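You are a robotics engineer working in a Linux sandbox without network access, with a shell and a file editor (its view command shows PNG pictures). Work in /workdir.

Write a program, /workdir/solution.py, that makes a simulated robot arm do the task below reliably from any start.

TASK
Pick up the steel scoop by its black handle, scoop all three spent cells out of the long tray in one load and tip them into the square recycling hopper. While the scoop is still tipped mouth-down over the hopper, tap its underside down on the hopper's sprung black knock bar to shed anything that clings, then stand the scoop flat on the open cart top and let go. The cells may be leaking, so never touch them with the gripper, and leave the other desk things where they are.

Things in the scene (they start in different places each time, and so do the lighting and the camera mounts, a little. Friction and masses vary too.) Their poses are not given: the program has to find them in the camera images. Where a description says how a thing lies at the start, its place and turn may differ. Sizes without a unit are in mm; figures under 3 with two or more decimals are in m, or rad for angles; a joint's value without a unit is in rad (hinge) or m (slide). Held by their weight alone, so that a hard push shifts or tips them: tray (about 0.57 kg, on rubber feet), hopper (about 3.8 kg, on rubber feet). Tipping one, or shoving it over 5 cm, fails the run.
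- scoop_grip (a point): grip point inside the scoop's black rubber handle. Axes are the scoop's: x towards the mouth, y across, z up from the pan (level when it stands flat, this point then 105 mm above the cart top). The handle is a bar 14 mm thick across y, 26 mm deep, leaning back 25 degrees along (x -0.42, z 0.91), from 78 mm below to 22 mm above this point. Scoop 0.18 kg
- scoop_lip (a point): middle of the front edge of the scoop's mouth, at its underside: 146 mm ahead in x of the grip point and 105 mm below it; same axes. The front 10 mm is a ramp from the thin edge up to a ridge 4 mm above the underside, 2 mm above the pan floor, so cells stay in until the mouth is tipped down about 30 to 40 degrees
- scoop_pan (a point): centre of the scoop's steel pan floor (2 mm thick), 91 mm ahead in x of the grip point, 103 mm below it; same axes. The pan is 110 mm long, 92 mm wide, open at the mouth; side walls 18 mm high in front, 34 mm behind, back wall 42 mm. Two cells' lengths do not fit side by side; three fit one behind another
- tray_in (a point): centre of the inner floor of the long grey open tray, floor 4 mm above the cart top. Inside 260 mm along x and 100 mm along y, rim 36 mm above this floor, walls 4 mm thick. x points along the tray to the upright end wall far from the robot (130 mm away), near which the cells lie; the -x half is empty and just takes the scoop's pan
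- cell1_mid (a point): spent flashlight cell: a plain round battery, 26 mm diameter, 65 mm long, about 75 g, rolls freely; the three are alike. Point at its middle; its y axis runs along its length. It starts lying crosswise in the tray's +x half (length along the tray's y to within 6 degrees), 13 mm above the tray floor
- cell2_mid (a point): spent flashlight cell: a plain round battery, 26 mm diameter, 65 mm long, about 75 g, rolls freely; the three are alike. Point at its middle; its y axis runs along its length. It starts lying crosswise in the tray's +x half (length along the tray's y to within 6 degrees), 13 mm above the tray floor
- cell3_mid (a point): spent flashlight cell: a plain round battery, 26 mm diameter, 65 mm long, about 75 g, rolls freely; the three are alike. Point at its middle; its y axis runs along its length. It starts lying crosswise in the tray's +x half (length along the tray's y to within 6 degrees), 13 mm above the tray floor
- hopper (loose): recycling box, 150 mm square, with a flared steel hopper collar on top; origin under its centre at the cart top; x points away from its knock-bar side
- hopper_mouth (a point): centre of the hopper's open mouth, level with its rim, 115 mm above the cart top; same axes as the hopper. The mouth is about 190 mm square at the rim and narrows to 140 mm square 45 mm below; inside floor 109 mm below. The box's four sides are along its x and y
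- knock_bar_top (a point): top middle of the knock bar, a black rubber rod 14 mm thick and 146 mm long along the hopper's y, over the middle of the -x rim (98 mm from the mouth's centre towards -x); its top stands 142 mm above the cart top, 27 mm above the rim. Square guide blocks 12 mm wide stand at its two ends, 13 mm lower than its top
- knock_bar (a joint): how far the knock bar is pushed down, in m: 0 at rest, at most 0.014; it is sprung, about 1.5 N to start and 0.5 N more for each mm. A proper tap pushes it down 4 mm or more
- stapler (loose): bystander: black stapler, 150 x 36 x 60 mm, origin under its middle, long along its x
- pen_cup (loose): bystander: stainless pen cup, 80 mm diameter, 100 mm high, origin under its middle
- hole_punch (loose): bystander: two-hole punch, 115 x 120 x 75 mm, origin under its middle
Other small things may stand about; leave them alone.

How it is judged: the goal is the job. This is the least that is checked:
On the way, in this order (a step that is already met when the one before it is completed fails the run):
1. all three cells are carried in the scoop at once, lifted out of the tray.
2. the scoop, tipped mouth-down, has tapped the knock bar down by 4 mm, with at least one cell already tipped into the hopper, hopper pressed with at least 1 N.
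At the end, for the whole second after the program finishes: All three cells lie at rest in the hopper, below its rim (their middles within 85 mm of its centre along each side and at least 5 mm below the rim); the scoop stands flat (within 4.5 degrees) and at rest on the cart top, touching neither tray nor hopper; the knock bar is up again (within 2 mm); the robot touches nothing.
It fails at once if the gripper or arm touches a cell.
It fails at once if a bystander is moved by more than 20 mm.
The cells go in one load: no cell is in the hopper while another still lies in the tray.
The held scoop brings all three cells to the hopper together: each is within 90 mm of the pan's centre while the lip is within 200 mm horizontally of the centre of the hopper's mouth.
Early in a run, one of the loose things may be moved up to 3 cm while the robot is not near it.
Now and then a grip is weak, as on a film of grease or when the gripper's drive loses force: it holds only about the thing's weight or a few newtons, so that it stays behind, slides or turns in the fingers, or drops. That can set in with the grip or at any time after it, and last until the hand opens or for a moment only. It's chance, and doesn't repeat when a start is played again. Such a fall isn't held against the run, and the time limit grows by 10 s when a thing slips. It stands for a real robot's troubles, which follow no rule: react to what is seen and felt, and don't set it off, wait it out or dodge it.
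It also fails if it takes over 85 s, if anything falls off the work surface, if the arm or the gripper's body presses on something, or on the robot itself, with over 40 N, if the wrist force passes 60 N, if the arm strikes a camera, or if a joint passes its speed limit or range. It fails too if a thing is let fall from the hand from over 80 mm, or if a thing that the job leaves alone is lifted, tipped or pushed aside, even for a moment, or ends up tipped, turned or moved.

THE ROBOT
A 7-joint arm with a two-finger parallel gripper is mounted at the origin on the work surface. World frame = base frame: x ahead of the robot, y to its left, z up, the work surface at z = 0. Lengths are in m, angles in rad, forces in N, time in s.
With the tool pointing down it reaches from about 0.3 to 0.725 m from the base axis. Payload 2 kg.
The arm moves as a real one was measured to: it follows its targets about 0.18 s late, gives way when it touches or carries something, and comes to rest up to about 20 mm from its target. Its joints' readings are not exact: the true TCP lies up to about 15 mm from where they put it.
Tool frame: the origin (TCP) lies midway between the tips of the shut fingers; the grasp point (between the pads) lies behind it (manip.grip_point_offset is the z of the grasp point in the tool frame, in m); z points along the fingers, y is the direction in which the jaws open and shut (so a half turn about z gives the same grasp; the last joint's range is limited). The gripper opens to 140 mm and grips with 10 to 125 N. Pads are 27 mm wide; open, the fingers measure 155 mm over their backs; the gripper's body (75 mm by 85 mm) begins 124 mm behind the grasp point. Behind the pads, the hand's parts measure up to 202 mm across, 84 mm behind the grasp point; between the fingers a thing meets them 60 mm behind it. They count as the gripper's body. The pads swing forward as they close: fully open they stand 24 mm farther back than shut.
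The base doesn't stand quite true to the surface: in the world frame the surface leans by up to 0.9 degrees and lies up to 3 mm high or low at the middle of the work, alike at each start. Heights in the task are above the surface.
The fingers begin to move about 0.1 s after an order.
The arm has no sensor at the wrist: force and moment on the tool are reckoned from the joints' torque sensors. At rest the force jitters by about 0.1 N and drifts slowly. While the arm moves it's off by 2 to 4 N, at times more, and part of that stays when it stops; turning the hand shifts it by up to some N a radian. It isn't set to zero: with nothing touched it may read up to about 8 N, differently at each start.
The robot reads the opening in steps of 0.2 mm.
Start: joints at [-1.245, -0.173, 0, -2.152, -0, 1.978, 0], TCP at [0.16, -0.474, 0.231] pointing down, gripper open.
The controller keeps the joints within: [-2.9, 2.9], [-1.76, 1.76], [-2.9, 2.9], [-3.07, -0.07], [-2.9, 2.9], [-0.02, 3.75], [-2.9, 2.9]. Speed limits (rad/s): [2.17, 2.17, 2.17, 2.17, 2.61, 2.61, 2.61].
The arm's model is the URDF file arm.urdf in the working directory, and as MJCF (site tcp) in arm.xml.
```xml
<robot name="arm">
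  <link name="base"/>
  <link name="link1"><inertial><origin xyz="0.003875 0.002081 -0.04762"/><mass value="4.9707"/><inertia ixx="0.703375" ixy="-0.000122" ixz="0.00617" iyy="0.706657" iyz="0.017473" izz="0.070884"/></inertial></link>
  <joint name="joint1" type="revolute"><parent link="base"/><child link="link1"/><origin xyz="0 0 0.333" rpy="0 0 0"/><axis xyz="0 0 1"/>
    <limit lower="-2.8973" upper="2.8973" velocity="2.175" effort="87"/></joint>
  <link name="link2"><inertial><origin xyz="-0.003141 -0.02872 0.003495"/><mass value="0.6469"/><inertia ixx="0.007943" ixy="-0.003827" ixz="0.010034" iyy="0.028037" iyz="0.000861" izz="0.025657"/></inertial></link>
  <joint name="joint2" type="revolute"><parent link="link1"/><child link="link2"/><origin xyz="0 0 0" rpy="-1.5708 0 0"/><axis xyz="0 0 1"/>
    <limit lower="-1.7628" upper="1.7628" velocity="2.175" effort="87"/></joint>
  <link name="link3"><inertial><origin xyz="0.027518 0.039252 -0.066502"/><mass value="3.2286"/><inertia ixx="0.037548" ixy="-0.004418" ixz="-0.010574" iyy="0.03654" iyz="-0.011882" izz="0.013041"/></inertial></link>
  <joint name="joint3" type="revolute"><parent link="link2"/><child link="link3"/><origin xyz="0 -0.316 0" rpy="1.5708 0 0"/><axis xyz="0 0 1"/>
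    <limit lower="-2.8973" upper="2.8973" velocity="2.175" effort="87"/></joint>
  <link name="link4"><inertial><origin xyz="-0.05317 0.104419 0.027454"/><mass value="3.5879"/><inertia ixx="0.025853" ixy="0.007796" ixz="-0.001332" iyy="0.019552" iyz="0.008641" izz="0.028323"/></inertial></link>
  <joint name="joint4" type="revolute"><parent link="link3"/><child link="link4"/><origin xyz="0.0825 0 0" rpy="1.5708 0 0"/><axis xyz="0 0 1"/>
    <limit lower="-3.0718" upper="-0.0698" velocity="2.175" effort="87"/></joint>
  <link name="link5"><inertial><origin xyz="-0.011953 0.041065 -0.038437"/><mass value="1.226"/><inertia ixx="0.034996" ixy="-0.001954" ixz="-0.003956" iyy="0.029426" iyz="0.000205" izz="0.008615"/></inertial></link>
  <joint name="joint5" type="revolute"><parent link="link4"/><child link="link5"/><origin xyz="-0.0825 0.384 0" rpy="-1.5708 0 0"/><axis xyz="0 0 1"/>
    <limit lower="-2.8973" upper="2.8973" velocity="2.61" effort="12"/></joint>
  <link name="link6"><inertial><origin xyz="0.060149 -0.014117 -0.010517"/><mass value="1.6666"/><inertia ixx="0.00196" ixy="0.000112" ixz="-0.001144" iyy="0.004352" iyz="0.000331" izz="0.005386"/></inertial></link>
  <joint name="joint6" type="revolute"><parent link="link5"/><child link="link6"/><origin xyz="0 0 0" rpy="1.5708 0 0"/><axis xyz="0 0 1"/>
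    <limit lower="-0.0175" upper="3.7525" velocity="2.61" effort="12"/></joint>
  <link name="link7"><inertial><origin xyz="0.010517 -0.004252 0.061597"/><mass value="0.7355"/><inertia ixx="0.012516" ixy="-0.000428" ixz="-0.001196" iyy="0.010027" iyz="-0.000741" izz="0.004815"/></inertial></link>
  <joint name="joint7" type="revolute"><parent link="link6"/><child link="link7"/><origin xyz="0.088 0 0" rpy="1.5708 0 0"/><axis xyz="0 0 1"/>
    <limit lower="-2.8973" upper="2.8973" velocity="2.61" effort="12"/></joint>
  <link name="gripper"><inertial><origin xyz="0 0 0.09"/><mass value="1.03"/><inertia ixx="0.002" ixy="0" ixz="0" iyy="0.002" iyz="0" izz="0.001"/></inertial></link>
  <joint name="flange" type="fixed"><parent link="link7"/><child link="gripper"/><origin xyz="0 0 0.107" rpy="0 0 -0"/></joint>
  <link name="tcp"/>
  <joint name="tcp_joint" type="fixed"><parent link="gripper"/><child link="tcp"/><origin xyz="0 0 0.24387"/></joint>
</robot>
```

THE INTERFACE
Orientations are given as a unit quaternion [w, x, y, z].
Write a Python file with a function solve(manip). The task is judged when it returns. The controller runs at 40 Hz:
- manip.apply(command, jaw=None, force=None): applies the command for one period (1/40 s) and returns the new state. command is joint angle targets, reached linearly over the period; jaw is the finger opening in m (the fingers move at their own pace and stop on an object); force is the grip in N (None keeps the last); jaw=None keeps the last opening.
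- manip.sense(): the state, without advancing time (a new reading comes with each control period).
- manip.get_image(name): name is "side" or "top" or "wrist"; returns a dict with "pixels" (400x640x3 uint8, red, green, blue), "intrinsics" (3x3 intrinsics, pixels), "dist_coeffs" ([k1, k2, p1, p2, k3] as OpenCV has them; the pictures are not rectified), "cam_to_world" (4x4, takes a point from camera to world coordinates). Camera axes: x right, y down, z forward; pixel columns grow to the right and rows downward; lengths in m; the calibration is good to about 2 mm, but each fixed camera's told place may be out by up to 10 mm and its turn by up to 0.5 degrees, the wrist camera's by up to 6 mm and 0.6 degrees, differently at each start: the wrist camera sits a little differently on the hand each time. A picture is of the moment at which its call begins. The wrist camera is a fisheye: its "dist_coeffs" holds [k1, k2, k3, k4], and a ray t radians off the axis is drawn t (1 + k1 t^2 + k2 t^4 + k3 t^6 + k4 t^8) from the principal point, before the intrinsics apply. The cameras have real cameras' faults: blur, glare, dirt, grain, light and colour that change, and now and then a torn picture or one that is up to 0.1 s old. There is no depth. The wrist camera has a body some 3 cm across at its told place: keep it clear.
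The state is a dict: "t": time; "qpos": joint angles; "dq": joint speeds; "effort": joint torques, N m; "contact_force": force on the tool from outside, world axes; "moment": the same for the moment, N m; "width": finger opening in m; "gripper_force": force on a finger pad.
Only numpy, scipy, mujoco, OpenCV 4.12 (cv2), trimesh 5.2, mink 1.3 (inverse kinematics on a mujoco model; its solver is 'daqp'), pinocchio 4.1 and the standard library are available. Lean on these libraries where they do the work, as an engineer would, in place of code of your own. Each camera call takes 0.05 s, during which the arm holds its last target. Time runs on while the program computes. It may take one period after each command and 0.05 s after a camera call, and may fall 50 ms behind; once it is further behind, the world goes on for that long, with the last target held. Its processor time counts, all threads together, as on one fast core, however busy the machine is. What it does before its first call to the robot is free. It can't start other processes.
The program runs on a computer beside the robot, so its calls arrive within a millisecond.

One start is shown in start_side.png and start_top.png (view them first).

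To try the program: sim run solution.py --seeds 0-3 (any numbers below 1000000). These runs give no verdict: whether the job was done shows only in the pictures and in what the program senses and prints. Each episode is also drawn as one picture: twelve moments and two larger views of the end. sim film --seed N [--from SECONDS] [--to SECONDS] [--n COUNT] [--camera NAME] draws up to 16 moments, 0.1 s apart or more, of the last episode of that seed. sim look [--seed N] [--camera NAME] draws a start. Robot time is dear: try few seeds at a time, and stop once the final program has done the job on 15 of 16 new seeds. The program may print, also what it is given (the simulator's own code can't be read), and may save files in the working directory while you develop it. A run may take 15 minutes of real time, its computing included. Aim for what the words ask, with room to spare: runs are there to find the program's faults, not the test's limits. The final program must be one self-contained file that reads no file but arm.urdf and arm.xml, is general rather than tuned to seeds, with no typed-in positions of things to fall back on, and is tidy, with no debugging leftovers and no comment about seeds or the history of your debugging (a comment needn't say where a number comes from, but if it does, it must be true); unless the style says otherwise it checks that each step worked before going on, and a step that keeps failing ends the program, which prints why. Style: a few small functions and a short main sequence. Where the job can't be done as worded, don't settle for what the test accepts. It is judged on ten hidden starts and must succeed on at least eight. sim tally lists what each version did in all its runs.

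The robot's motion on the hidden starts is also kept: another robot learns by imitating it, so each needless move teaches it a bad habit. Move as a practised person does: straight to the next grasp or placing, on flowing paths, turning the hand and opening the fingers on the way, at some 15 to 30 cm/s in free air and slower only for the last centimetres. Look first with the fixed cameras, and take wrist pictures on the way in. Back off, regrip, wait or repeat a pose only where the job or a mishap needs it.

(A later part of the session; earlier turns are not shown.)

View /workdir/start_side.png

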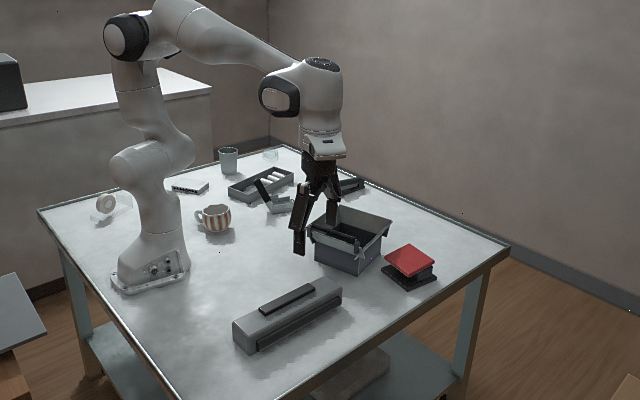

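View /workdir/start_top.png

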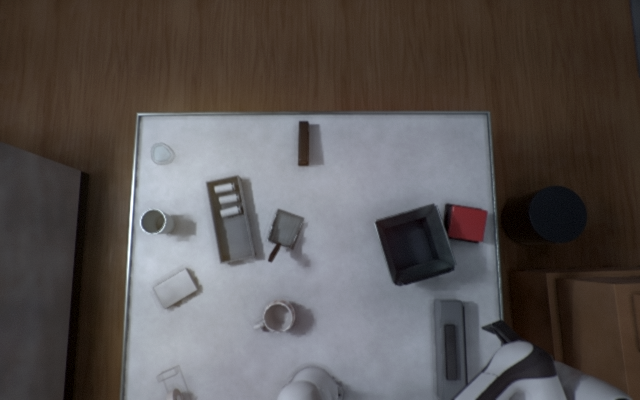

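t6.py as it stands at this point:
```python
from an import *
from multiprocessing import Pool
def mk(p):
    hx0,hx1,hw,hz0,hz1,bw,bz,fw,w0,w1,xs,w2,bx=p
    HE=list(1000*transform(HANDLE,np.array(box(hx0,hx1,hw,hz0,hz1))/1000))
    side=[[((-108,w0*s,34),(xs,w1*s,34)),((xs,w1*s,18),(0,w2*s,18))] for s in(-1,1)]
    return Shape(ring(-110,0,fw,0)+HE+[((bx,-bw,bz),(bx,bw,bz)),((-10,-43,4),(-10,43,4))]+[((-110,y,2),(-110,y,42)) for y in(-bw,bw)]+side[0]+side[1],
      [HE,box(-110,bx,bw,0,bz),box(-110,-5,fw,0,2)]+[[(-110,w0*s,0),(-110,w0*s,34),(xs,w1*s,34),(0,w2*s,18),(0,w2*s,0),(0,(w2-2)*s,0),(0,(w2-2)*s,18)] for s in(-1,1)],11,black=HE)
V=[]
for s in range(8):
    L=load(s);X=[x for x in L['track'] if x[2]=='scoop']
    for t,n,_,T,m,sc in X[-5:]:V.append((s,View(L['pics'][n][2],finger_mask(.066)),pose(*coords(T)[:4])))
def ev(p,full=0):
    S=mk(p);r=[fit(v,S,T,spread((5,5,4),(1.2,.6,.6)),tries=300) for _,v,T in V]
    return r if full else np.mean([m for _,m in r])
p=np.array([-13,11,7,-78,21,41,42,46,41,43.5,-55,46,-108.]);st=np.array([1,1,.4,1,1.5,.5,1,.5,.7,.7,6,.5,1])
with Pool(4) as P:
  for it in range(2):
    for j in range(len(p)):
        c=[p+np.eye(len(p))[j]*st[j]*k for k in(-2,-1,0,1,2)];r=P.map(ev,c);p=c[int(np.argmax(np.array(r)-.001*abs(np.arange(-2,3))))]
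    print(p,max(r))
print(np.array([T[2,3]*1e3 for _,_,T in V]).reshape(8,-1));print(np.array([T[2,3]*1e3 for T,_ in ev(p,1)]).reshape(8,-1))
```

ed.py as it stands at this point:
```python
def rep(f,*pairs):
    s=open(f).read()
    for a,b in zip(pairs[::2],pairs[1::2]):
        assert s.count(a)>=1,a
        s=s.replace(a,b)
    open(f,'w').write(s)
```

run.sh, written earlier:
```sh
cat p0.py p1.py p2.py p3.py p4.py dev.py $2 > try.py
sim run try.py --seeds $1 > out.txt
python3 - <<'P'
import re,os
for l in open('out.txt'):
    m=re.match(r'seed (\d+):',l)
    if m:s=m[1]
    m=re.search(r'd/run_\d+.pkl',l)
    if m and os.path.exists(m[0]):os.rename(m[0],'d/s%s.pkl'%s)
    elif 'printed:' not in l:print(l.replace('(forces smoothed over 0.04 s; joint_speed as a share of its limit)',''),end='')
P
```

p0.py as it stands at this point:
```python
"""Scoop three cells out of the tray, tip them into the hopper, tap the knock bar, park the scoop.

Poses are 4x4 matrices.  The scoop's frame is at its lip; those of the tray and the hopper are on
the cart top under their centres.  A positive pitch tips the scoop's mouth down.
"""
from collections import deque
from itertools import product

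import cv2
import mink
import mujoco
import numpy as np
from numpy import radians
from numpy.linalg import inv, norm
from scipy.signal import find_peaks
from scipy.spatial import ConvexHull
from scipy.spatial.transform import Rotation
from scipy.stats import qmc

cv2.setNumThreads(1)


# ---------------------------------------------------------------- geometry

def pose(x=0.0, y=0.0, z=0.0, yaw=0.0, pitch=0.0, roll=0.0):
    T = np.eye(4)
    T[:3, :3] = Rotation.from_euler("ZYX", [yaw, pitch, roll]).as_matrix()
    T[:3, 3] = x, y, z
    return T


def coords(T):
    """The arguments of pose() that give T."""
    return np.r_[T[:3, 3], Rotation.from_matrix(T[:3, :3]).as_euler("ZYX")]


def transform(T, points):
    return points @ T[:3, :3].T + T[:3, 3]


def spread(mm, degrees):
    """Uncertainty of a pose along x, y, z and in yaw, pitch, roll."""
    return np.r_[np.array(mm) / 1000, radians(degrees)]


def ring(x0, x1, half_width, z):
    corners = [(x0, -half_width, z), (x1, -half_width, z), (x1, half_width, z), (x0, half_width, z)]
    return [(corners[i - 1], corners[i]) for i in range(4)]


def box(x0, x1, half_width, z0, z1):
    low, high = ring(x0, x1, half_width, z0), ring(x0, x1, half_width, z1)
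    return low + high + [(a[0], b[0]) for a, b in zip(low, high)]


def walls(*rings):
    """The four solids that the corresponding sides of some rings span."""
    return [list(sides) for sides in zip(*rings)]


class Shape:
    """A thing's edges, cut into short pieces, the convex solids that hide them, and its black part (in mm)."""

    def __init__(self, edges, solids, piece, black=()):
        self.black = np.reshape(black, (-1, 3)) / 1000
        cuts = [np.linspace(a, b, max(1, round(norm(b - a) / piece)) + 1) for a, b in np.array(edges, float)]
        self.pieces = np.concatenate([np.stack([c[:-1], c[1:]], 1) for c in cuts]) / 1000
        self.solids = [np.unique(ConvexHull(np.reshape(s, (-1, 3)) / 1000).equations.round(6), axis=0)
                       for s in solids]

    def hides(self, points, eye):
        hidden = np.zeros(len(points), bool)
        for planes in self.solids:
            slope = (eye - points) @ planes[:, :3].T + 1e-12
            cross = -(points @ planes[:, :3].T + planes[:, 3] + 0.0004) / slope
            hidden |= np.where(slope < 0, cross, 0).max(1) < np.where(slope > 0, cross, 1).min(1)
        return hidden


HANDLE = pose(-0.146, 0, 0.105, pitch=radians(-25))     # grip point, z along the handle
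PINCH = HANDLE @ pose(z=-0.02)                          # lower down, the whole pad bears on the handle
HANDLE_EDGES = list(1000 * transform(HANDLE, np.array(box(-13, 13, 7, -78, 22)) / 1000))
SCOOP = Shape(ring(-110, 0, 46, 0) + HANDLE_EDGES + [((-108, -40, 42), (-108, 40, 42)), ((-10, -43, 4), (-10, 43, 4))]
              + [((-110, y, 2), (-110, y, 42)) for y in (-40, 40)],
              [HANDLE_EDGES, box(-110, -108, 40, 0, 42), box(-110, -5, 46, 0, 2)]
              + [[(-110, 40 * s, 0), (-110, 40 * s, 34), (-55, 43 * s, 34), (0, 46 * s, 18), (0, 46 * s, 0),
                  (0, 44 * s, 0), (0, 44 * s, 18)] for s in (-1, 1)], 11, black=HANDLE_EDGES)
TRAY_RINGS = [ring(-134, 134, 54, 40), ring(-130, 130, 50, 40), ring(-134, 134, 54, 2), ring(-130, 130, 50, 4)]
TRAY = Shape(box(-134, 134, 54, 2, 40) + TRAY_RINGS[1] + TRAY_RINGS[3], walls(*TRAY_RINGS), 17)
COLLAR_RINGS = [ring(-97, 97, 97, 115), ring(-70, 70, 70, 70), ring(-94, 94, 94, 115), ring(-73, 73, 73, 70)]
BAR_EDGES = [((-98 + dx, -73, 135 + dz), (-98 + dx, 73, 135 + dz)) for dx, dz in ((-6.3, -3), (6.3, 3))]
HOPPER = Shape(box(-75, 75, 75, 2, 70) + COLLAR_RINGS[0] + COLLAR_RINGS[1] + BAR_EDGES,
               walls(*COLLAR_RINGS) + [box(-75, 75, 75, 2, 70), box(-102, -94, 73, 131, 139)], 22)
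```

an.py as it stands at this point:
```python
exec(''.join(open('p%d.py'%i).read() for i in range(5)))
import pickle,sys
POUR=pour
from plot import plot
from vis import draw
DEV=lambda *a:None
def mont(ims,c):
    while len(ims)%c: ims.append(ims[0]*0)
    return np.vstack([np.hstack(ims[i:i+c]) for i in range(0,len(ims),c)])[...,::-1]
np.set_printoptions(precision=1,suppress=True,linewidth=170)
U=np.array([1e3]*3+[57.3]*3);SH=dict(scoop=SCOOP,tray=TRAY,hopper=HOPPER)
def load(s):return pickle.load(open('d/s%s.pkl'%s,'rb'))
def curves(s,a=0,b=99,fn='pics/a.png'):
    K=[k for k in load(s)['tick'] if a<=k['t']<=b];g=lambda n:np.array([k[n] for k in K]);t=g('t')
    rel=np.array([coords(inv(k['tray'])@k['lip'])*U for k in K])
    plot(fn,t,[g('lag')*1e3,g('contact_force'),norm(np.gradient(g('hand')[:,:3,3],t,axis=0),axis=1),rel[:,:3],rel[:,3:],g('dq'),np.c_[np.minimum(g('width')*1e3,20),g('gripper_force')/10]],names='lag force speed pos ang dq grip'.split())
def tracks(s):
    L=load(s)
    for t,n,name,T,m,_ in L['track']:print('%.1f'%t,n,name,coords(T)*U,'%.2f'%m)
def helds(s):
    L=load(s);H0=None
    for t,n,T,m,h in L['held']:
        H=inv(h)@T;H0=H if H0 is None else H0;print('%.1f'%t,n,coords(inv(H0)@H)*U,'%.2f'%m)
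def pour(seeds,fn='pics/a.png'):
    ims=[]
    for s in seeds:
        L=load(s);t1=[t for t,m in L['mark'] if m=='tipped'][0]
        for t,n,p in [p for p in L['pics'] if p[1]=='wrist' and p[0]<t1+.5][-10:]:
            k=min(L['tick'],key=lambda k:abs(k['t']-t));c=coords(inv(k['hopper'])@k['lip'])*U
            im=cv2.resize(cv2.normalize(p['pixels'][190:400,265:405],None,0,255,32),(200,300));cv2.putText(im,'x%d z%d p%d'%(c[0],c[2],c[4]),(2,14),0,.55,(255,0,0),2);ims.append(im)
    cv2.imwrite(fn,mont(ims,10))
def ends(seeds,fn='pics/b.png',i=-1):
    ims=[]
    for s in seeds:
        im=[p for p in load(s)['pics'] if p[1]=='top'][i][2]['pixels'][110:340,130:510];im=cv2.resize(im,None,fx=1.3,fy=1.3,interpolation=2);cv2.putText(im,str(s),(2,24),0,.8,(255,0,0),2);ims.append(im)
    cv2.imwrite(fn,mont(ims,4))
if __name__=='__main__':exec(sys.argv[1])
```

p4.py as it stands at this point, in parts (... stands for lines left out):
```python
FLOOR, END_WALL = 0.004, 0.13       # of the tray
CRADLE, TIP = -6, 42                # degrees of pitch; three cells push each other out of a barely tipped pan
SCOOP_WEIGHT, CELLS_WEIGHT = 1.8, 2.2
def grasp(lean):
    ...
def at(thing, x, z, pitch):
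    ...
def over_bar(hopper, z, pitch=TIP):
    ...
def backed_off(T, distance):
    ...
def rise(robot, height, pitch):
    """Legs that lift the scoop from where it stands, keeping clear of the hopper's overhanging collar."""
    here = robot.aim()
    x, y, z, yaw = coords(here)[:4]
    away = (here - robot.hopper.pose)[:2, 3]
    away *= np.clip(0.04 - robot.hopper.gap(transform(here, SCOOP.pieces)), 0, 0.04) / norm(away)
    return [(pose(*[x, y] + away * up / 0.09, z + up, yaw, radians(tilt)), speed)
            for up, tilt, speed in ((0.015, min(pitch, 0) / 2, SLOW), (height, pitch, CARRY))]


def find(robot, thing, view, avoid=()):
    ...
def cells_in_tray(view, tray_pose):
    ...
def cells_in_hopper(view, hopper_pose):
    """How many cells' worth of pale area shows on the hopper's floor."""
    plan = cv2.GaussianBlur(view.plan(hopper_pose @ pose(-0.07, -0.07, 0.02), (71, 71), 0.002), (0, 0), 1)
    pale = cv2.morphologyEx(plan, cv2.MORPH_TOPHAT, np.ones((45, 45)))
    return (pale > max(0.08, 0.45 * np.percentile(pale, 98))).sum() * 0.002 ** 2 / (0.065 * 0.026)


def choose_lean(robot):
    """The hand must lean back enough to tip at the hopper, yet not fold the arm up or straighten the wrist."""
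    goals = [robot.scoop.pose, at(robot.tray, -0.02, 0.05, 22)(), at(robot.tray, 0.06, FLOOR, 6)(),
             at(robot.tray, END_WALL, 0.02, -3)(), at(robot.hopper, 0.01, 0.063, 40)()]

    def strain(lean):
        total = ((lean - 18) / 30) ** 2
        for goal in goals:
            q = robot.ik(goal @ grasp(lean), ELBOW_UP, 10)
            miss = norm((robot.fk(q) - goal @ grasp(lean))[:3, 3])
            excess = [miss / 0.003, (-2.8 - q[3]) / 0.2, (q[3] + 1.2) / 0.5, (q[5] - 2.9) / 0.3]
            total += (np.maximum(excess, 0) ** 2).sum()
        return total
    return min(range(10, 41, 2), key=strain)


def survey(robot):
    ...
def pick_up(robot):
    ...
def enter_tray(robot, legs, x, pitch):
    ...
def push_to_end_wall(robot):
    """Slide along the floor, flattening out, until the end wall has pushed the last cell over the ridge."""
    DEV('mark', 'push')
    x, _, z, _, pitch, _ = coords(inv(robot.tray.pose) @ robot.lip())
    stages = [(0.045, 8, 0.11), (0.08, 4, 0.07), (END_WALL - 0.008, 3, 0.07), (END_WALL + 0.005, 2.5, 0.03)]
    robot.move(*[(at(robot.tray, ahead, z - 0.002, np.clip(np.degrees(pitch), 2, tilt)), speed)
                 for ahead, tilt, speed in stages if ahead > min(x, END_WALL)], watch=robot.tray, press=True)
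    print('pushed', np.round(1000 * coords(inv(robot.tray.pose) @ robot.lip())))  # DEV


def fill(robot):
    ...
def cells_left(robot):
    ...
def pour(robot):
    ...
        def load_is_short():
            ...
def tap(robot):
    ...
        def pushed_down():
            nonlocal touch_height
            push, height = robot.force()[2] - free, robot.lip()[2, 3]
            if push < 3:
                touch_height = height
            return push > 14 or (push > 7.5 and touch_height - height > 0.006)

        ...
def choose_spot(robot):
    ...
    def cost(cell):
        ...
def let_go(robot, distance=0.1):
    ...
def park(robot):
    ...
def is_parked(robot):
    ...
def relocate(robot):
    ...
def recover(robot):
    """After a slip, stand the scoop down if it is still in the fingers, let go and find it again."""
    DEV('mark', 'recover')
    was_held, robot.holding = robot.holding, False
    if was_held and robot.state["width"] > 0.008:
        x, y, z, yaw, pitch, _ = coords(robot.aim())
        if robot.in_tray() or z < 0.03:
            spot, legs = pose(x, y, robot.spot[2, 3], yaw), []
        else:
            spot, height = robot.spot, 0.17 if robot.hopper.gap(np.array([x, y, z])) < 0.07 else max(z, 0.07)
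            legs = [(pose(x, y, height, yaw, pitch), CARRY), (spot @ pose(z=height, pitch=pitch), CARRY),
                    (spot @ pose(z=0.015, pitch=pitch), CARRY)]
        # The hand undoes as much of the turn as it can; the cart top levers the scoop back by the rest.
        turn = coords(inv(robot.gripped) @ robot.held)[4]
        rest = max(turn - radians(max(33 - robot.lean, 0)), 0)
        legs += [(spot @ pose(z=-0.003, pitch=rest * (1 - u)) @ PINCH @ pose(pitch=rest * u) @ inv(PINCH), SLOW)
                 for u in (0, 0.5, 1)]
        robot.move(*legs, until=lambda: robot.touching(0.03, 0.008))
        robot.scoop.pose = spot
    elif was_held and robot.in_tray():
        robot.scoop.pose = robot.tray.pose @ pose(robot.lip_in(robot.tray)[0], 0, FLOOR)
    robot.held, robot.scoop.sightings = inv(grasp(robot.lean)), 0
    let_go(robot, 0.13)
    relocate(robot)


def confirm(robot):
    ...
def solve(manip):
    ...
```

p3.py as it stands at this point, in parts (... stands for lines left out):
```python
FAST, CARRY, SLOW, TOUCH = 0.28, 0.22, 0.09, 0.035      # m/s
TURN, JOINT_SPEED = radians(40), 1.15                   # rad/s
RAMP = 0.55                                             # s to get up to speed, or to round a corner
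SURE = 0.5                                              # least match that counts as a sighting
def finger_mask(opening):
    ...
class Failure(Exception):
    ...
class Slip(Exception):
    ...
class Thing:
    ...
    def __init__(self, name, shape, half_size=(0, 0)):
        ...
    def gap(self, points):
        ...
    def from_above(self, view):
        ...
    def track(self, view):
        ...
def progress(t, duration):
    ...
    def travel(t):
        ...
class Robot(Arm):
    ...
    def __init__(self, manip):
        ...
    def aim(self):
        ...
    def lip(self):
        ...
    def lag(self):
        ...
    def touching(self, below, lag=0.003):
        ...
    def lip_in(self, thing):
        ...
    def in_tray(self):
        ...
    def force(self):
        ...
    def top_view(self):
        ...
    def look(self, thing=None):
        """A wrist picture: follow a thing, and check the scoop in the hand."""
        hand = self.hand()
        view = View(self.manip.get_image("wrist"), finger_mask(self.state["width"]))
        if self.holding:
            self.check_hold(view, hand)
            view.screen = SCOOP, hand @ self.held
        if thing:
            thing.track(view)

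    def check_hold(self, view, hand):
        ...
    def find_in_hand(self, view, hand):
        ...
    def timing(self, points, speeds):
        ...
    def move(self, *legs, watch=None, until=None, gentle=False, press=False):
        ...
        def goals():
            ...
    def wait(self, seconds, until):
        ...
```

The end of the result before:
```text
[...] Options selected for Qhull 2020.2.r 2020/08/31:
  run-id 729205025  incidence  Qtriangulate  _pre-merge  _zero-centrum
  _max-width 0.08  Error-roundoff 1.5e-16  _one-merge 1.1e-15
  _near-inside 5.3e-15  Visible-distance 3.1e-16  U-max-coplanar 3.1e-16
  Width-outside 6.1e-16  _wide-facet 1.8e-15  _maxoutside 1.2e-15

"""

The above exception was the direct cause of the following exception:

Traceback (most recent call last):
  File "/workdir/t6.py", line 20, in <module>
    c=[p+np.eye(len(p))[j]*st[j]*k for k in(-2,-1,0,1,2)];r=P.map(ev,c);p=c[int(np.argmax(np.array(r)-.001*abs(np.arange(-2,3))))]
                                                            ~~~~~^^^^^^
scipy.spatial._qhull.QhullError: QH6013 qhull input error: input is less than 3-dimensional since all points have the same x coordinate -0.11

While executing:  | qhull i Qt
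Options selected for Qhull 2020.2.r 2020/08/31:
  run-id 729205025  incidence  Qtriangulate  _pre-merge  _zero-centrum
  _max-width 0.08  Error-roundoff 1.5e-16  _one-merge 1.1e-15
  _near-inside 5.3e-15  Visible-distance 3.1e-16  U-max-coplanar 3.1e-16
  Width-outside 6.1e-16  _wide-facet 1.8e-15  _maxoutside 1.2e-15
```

```bash
cd /workdir; sed -i 's/6,.5,1\])/6,.5,.4])/' t6.py; OMP_NUM_THREADS=1 OPENBLAS_NUM_THREADS=1 python3 t6.py
```

```text
[ -12.    10.     6.6  -76.    24.    40.    42.    46.    39.6   43.5  -55.    46.  -107.6] 0.7155193657392542
[ -13.    10.     6.6  -76.    24.    40.    42.    46.    39.6   43.5  -55.    46.  -107.6] 0.7166517294983502
[[10.9 11.9 11.4  9.9 10.3]
 [-4.2 -1.4  7.2  7.   5.2]
 [ 7.3  8.8  9.5 11.1  9.6]
 [ 5.4  0.6  3.6  4.6  7.1]
 [-3.3 -3.9 -0.1 -1.8  6.4]
 [ 4.9  5.2  5.1  4.2  4.3]
 [-2.7  1.6  3.8  4.4 11.9]
 [ 5.7  6.1  8.2  7.4 11.6]]
[[11.3 12.5 12.4 11.5 10. ]
 [-3.9  3.1  9.7  8.2  7.3]
 [ 9.7 10.2 10.5 10.7  9.8]
 [ 5.4  5.1  6.5  5.4  7.1]
 [-3.2 -1.3  0.2 -1.2  6.1]
 [ 5.   4.7  5.2  4.3  4.4]
 [ 2.2  6.1  6.5  6.1 14.6]
 [10.2  7.8 10.1  8.1 11.8]]
```

```bash
cd /workdir; python3 - <<'E'
from ed import rep
s=open('p0.py').read();a=s.index('HANDLE_EDGES =');b=s.index('TRAY_RINGS =')
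s=s[:a]+'''HANDLE_EDGES = list(1000 * transform(HANDLE, np.array(box(-13, 10, 6.6, -76, 24)) / 1000))     # as it looks
PAN_SIDES = [[((-110, 40 * s, 2), (-110, 40 * s, 34)), ((-108, 40 * s, 34), (-55, 43.5 * s, 34)),
              ((-55, 43.5 * s, 18), (0, 46 * s, 18)), ((0, 44 * s, 18), (0, 46 * s, 0))] for s in (-1, 1)]
PAN_EDGES = ring(-110, 0, 46, 0) + [((-108, -40, 42), (-108, 40, 42)), ((-10, -43, 4), (-10, 43, 4))]
SCOOP = Shape(HANDLE_EDGES + PAN_EDGES + PAN_SIDES[0] + PAN_SIDES[1],
              [HANDLE_EDGES, box(-110, -108, 40, 0, 42), box(-110, -5, 46, 0, 2)] + PAN_SIDES, 11, black=HANDLE_EDGES)
'''+s[b:]
open('p0.py','w').write(s)
rep('an.py','if __name__','''def pushes(seeds,fn='pics/a.png'):
    rows=[];tt=np.arange(-3,1,.025)
    for s in seeds:
        L=load(s);t1=[t for t,m in L['mark'] if m=='carry'][0];K=L['tick'];t=np.array([k['t'] for k in K])-t1;F0=K[np.argmin(abs(t+3.2))]['contact_force']
        F=np.array([[((k['contact_force']-F0)@k['tray'][:3,:3])[0],(k['lag']@k['tray'][:3,:3])[0]*1e3,k['lag'][2]*1e3,max(((inv(k['tray'])@k['lip'])[0,3]-.13)*200,-8)] for k in K]);rows.append(np.clip([np.interp(tt,t,f) for f in F.T],-9,4).T)
    plot(fn,tt,rows,H=180)
if __name__''')
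E
python3 an.py "pushes(range(2,8))"
```

View /workdir/pics/a.png

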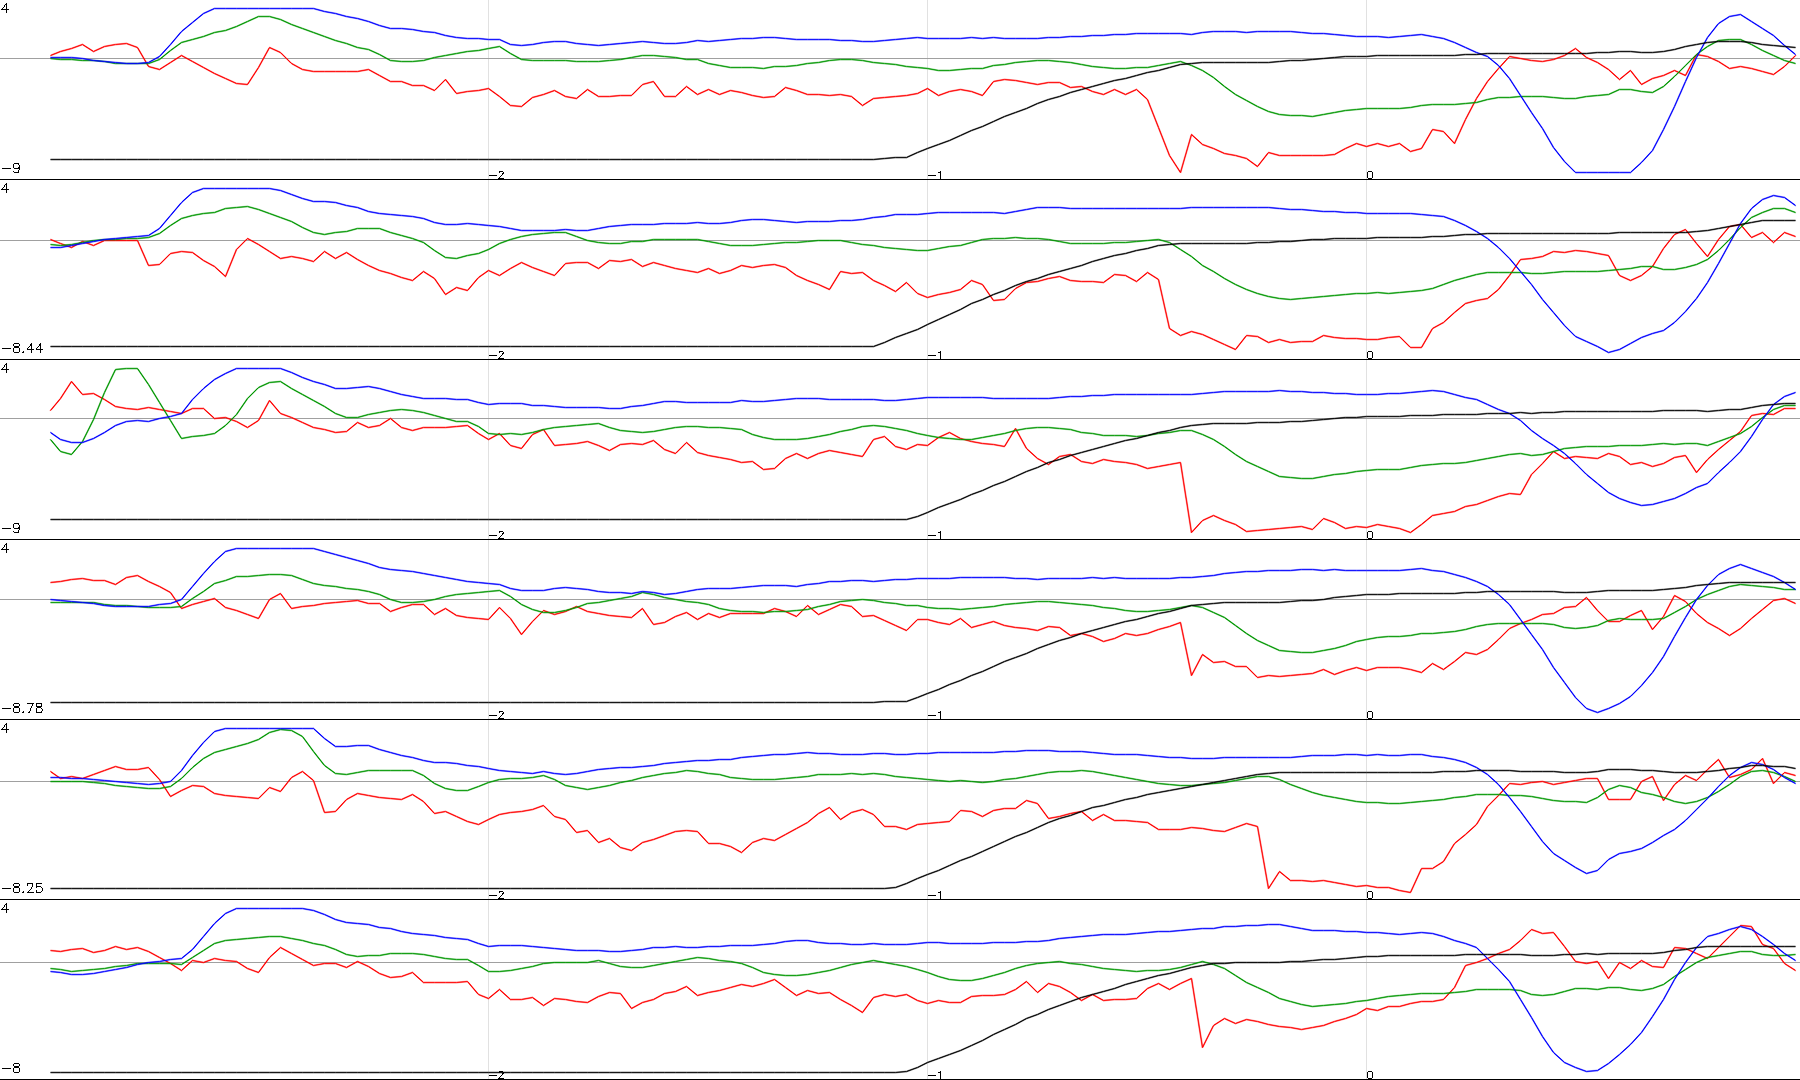

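```bash
cd /workdir; python3 - <<'E'
from ed import rep
rep('p4.py','(END_WALL + 0.005, 2.5, 0.03)]\n','''(END_WALL + 0.015, 1.5, 0.035)]

    def at_wall():
        return robot.lip_in(robot.tray)[0] > END_WALL - 0.007 and robot.lag() @ robot.tray.pose[:3, 0] < -0.003

''','watch=robot.tray, press=True)','\n               watch=robot.tray, until=at_wall, press=True)','END_WALL)], \n','END_WALL)],\n',
'''    here = robot.aim()
    x, y, z, yaw''','''    here = robot.lip()
    x, y, z, yaw''')
s=open('p4.py').read();a=s.index('    plan = cv2.GaussianBlur(view.plan(hopper');b=s.index('def choose_lean')
s=s[:a]+'''    throat = view.plan(hopper_pose @ pose(-0.064, -0.064, 0.07), (65, 65), 0.002)
    pale = cv2.morphologyEx(cv2.GaussianBlur(throat, (0, 0), 1), cv2.MORPH_TOPHAT, np.ones((41, 41)))
    pale -= np.median(pale)
    return (pale > max(0.08, 0.3 * np.percentile(pale, 98))).sum() * 0.002 ** 2 / (0.065 * 0.026)


'''+s[b:]
open('p4.py','w').write(s)
E
python3 an.py "
for s in range(8):
  L=load(s);h=Thing('',HOPPER);h.pose=L['tick'][-1]['hopper'];print(s,[round(cells_in_hopper(v,h.from_above(v)),2) for v in (View(L['pics'][0][2]),View(L['pics'][-2][2]))])"
sh run.sh 8-15; sim tally | tail -2; python3 an.py "ends(range(8,16))"
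```

View /workdir/pics/b.png

```text
0 [np.float64(0.46), np.float64(0.97)]
1 [np.float64(0.6), np.float64(0.91)]
2 [np.float64(1.7), np.float64(2.84)]
3 [np.float64(1.06), np.float64(2.84)]
4 [np.float64(1.84), np.float64(2.31)]
5 [np.float64(1.74), np.float64(2.36)]
6 [np.float64(1.29), np.float64(2.9)]
7 [np.float64(0.74), np.float64(2.93)]
seed 8: ran (23.33 s, 0.31 s of it while the program computed)
  peaks : {'wrist_N': 8.81, 'joint_speed': 0.5}
    lean 14 [0.67 0.87 0.83]
    landed [-16.  -2.   6.  -3. 359.  -4.]
    pushed [128.  -2.   6.   1.  42.  -2.]
    left [] []
    tap [  2.  -1. -11.] 12
    count 2.72
    Done.
    marks close:4.6 lift:5.0 push:8.6 carry:10.9 tipped:16.5 tap:16.5 park:17.5 open:20.6
seed 9: ran (23.32 s, 0.37 s of it while the program computed)
  peaks : {'wrist_N': 6.01, 'joint_speed': 0.55}
    lean 18 [0.6  0.6  0.74]
    landed [-16.   0.   6.   0. 363.   3.]
    pushed [130.   0.   6.  -2.  40.   2.]
    left [] []
    tap [ 2.  1. -4.] 6
    count 2.68
    Done.
    marks close:4.7 lift:5.0 push:8.5 carry:10.8 tipped:16.7 tap:16.7 park:17.5 open:20.7
seed 10: ran (24.38 s, 0.28 s of it while the program computed)
  peaks : {'wrist_N': 10.5, 'joint_speed': 0.48}
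    lean 18 [0.73 1.16 1.15]
    landed [-16.  -1.   5.  -2. 362.  -2.]
    pushed [129.  -1.   5.   1.  33.  -1.]
    left [] []
    tap [  3.  -0. -15.] 11
    count 2.7
    Done.
    marks close:4.7 lift:5.1 push:8.5 carry:10.8 tipped:17.1 tap:17.2 park:18.2 open:21.7
seed 11: ran (26.17 s, 0.22 s of it while the program computed)
  peaks : {'wrist_N': 6.78, 'joint_speed': 0.48}
    lean 18 [0.77 0.81 0.79]
    landed [-16.  -2.   4.  -2. 361.  -4.]
    pushed [132.  -1.   5.   0.  35.   1.]
    left [] []
    tap [  4.  -1. -16.] 12
    count 2.44
    Done.
    marks close:5.0 lift:5.3 push:9.7 carry:12.1 tipped:19.0 tap:19.1 park:20.1 open:23.5
seed 12: ran (26.85 s, 0.28 s of it while the program computed)
  peaks : {'wrist_N': 6.98, 'joint_speed': 0.61}
    lean 24 [1.31 1.38 1.28]
    landed [-15.   1.   4.  -1. 360.   2.]
    pushed [130.   2.   3.   1.  38.   2.]
    left [] []
    tap [  5.  -1. -14.] 14
    count 2.93
    Done.
    marks close:5.2 lift:5.5 push:9.7 carry:12.0 tipped:18.9 tap:18.9 park:20.0 open:24.0
seed 13: ran (24.12 s, 0.23 s of it while the program computed)
  peaks : {'wrist_N': 6.46, 'joint_speed': 0.57}
    lean 24 [0.8  0.79 0.78]
    landed [-15.   0.  14.  -0. 358.   5.]
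    pushed [128.   1.  13.  -0.  43.  -3.]
    left [] []
    tap [ 2. -1. -5.] 8
    count 2.35
    Done.
    marks close:5.0 lift:5.3 push:8.9 carry:11.2 tipped:17.2 tap:17.3 park:18.1 open:21.5
seed 14: ran (24.12 s, 0.28 s of it while the program computed)
  peaks : {'wrist_N': 7.47, 'joint_speed': 0.52}
    lean 20 [0.9  1.01 0.98]
    landed [-15.  -0.   7.   1. 360.   0.]
    pushed [132.   0.   6.  -1.  38.  -1.]
    left [] []
    tap [  4.   0. -17.] 13
    count 2.69
    Done.
    marks close:4.8 lift:5.1 push:8.7 carry:11.1 tipped:17.1 tap:17.1 park:18.2 open:21.5
seed 15: ran (25.25 s, 0.23 s of it while the program computed)
  peaks : {'wrist_N': 6.08, 'joint_speed': 0.59}
    lean 26 [1.14 1.22 1.34]
    landed [-15.  -2.   6.  -3. 358.  -4.]
    pushed [143.  -2.   6.  -3.  24.   0.]
    left [] []
    tap [ 3. -0. -6.] 11
    count 2.09
    Finished, but only about 2 of the cells can be seen in the hopper.
    marks close:4.6 lift:5.0 push:8.5 carry:11.3 tipped:17.9 tap:17.9 park:18.8 open:22.4
seed 8 drawn, picture: /workdir/pics/film_39_8.png
seed 9 drawn, picture: /workdir/pics/film_39_9.png
seed 10 drawn, picture: /workdir/pics/film_39_10.png
seed 11 drawn, picture: /workdir/pics/film_39_11.png
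seed 12 drawn, picture: /workdir/pics/film_39_12.png
seed 13 drawn, picture: /workdir/pics/film_39_13.png
seed 14 drawn, picture: /workdir/pics/film_39_14.png
seed 15 drawn, picture: /workdir/pics/film_39_15.png
8 run
version 7, try.py: 8 runs, on seeds 8-15; peak wrist force 10 N, highest fall 44 mm, largest shift of a thing to be left alone 0 mm
The program as it stands hasn't run.
```

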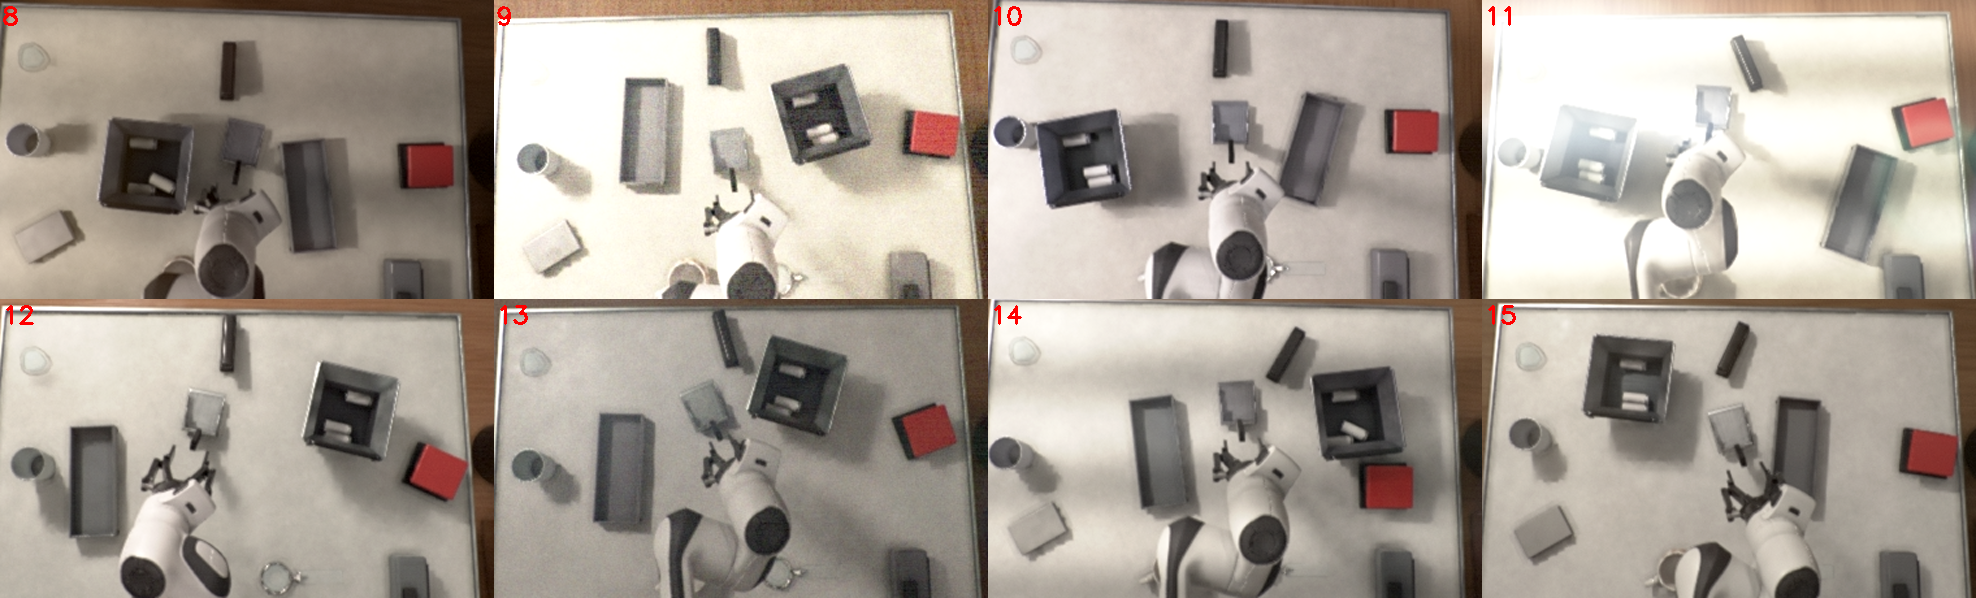

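```bash
cd /workdir; python3 - <<'E'
from ed import rep
rep('p4.py','< -0.003\n','< -0.0022\n','END_WALL + 0.015','END_WALL + 0.012','END_WALL - 0.007 and','END_WALL - 0.005 and','push > 7.5 and touch_height - height > 0.006','push > 7.5 and touch_height - height > 0.007',
'''    if was_held and robot.state["width"] > 0.008:
''','''    robot.move((robot.aim() if was_held else robot.lip(), SLOW), gentle=True)
    if was_held and robot.state["width"] > 0.008:
        hand = robot.hand()
        seen, match = robot.find_in_hand(robot.wrist_view(), hand)
        if match > 0.4:
            robot.held = inv(hand) @ seen
        print('turned', match, np.round(coords(inv(robot.gripped @ PINCH) @ robot.held @ PINCH), 3))  # DEV
''')
rep('p3.py','''        view = View(self.manip.get_image("wrist"), finger_mask(self.state["width"]))
''','''        view = self.wrist_view()
''','''    def look(''','''    def wrist_view(self):
        return View(self.manip.get_image("wrist"), finger_mask(self.state["width"]))

    def look(''')
E
cat > inj.tmpl <<'E'

def _apply(s,c,jaw=None,force=None):
    t=s.m.sense()['t'];t0=[a for a,b in LOG['mark'] if b==MARK]
    if t0 and t0[0]+AFTER<=t<t0[0]+AFTER+DUR and not LOG.get('over'):
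        if jaw:LOG['over']=1
        else:jaw,force=JAW,10
    return s.m.apply(c,jaw,force)
Rec.apply=_apply
E
cat > inj.sh <<'E'
(cat inj.tmpl; echo "MARK,AFTER,DUR,JAW=$2") > inj.py; sh run.sh $1 inj.py
E
sh inj.sh 3 "'lift',0,99,.0145"; sh inj.sh 4 "'lift',1.2,99,.0138"; sh inj.sh 7 "'push',1.,99,.014"; python3 an.py "ends([3,4,7]);curves(4)"
```

View /workdir/pics/b.png

```text
seed 3: ran (31.57 s, 0.39 s of it while the program computed)
  peaks : {'wrist_N': 8.0, 'joint_speed': 0.5}
    lean 18 [0.73 0.72 0.72]
    Taking a new grip: the scoop moved in the fingers.
    turned 0.13890873773154286 [-0.003  0.002 -0.001 -0.001  0.009  0.002]
    landed [-16.  -0.   8.   2. 362.   3.]
    pushed [129.   1.   8.  -1.  40.   1.]
    left [] []
    tap [ 3. -1. -4.] 11
    count 2.66
    Done.
    marks close:4.7 lift:5.0 recover:6.5 open:8.9 close:12.0 lift:12.3 push:16.0 carry:18.3 tipped:24.8 tap:24.8 park:25.7 open:28.9
seed 3 drawn, picture: /workdir/pics/film_40_3.png
1 run
seed 4: stopped at 37.78 s: the program stopped with an error, or used up its computing time (37.78 s, 0.23 s of it while the program computed)
  peaks : {'wrist_N': 8.14, 'joint_speed': 0.91}
    Traceback (most recent call last):
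      File "/workdir/try.py", line 890, in solve
        finally:pickle.dump(LOG,open(fn,'wb'))
                ~~~~~~~~~~~^^^^^^^^^^^^^^^^^^^
    OSError: [Errno 27] File too large
    lean 18 [0.93 1.02 1.04]
    landed [-16.  -2.   2.   1. 361.  -4.]
    pushed [129.  -1.   3.  -2.  40.   2.]
    Taking a new grip: the scoop moved in the fingers.
    turned 0.7063787490747402 [-0.012 -0.    -0.002  0.003  0.99  -0.001]
    left [0.058 0.088 0.114] [0.91451502 0.40472889 0.39974308]
    A cell is still in the tray: scooping again.
    landed [ 25.  -2.   9.  -1. -32.  -4.]
    pushed [130.  -0.   5.   1.  26.   1.]
    left [] []
    tap [ 2. -1. -9.] 21
    count 2.39
    Done.
    marks close:4.5 lift:4.8 push:8.4 carry:10.7 recover:11.7 open:14.7 close:18.5 carry:18.9 push:24.7 carry:26.7 tipped:32.5 tap:32.6 park:33.5 open:36.4
seed 4 drawn, picture: /workdir/pics/film_41_4.png
1 run
seed 7: ran (20.13 s, 0.58 s of it while the program computed)
  peaks : {'wrist_N': 7.27, 'joint_speed': 0.46}
    lean 18 [0.79 0.89 0.88]
    landed [-16.   1.   8.   1. 364.   4.]
    pushed [140.  -0.   3.  -1.  57.  -1.]
    Taking a new grip: the scoop moved in the fingers.
    turned 0.3494930979343301 [-0.     0.    -0.    -0.001  0.051  0.   ]
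    Stopped: can't see the scoop standing on the cart.
    marks close:5.0 lift:5.4 push:8.7 carry:11.4 recover:12.8 open:16.0
seed 7 drawn, picture: /workdir/pics/film_42_7.png
1 run
Traceback (most recent call last):
  File "/workdir/an.py", line 43, in <module>
    if __name__=='__main__':exec(sys.argv[1])
                            ~~~~^^^^^^^^^^^^^
  File "<string>", line 1, in <module>
  File "/workdir/an.py", line 35, in ends
    im=[p for p in load(s)['pics'] if p[1]=='top'][i][2]['pixels'][110:340,130:510];im=cv2.resize(im,None,fx=1.3,fy=1.3,interpolation=2);cv2.putText(im,str(s),(2,24),0,.8,(255,0,0),2);ims.append(im)
                   ~~~~^^^
  File "/workdir/an.py", line 12, in load
    def load(s):return pickle.load(open('d/s%s.pkl'%s,'rb'))
                       ~~~~~~~~~~~^^^^^^^^^^^^^^^^^^^^^^^^^^
_pickle.UnpicklingError: pickle data was truncated
```

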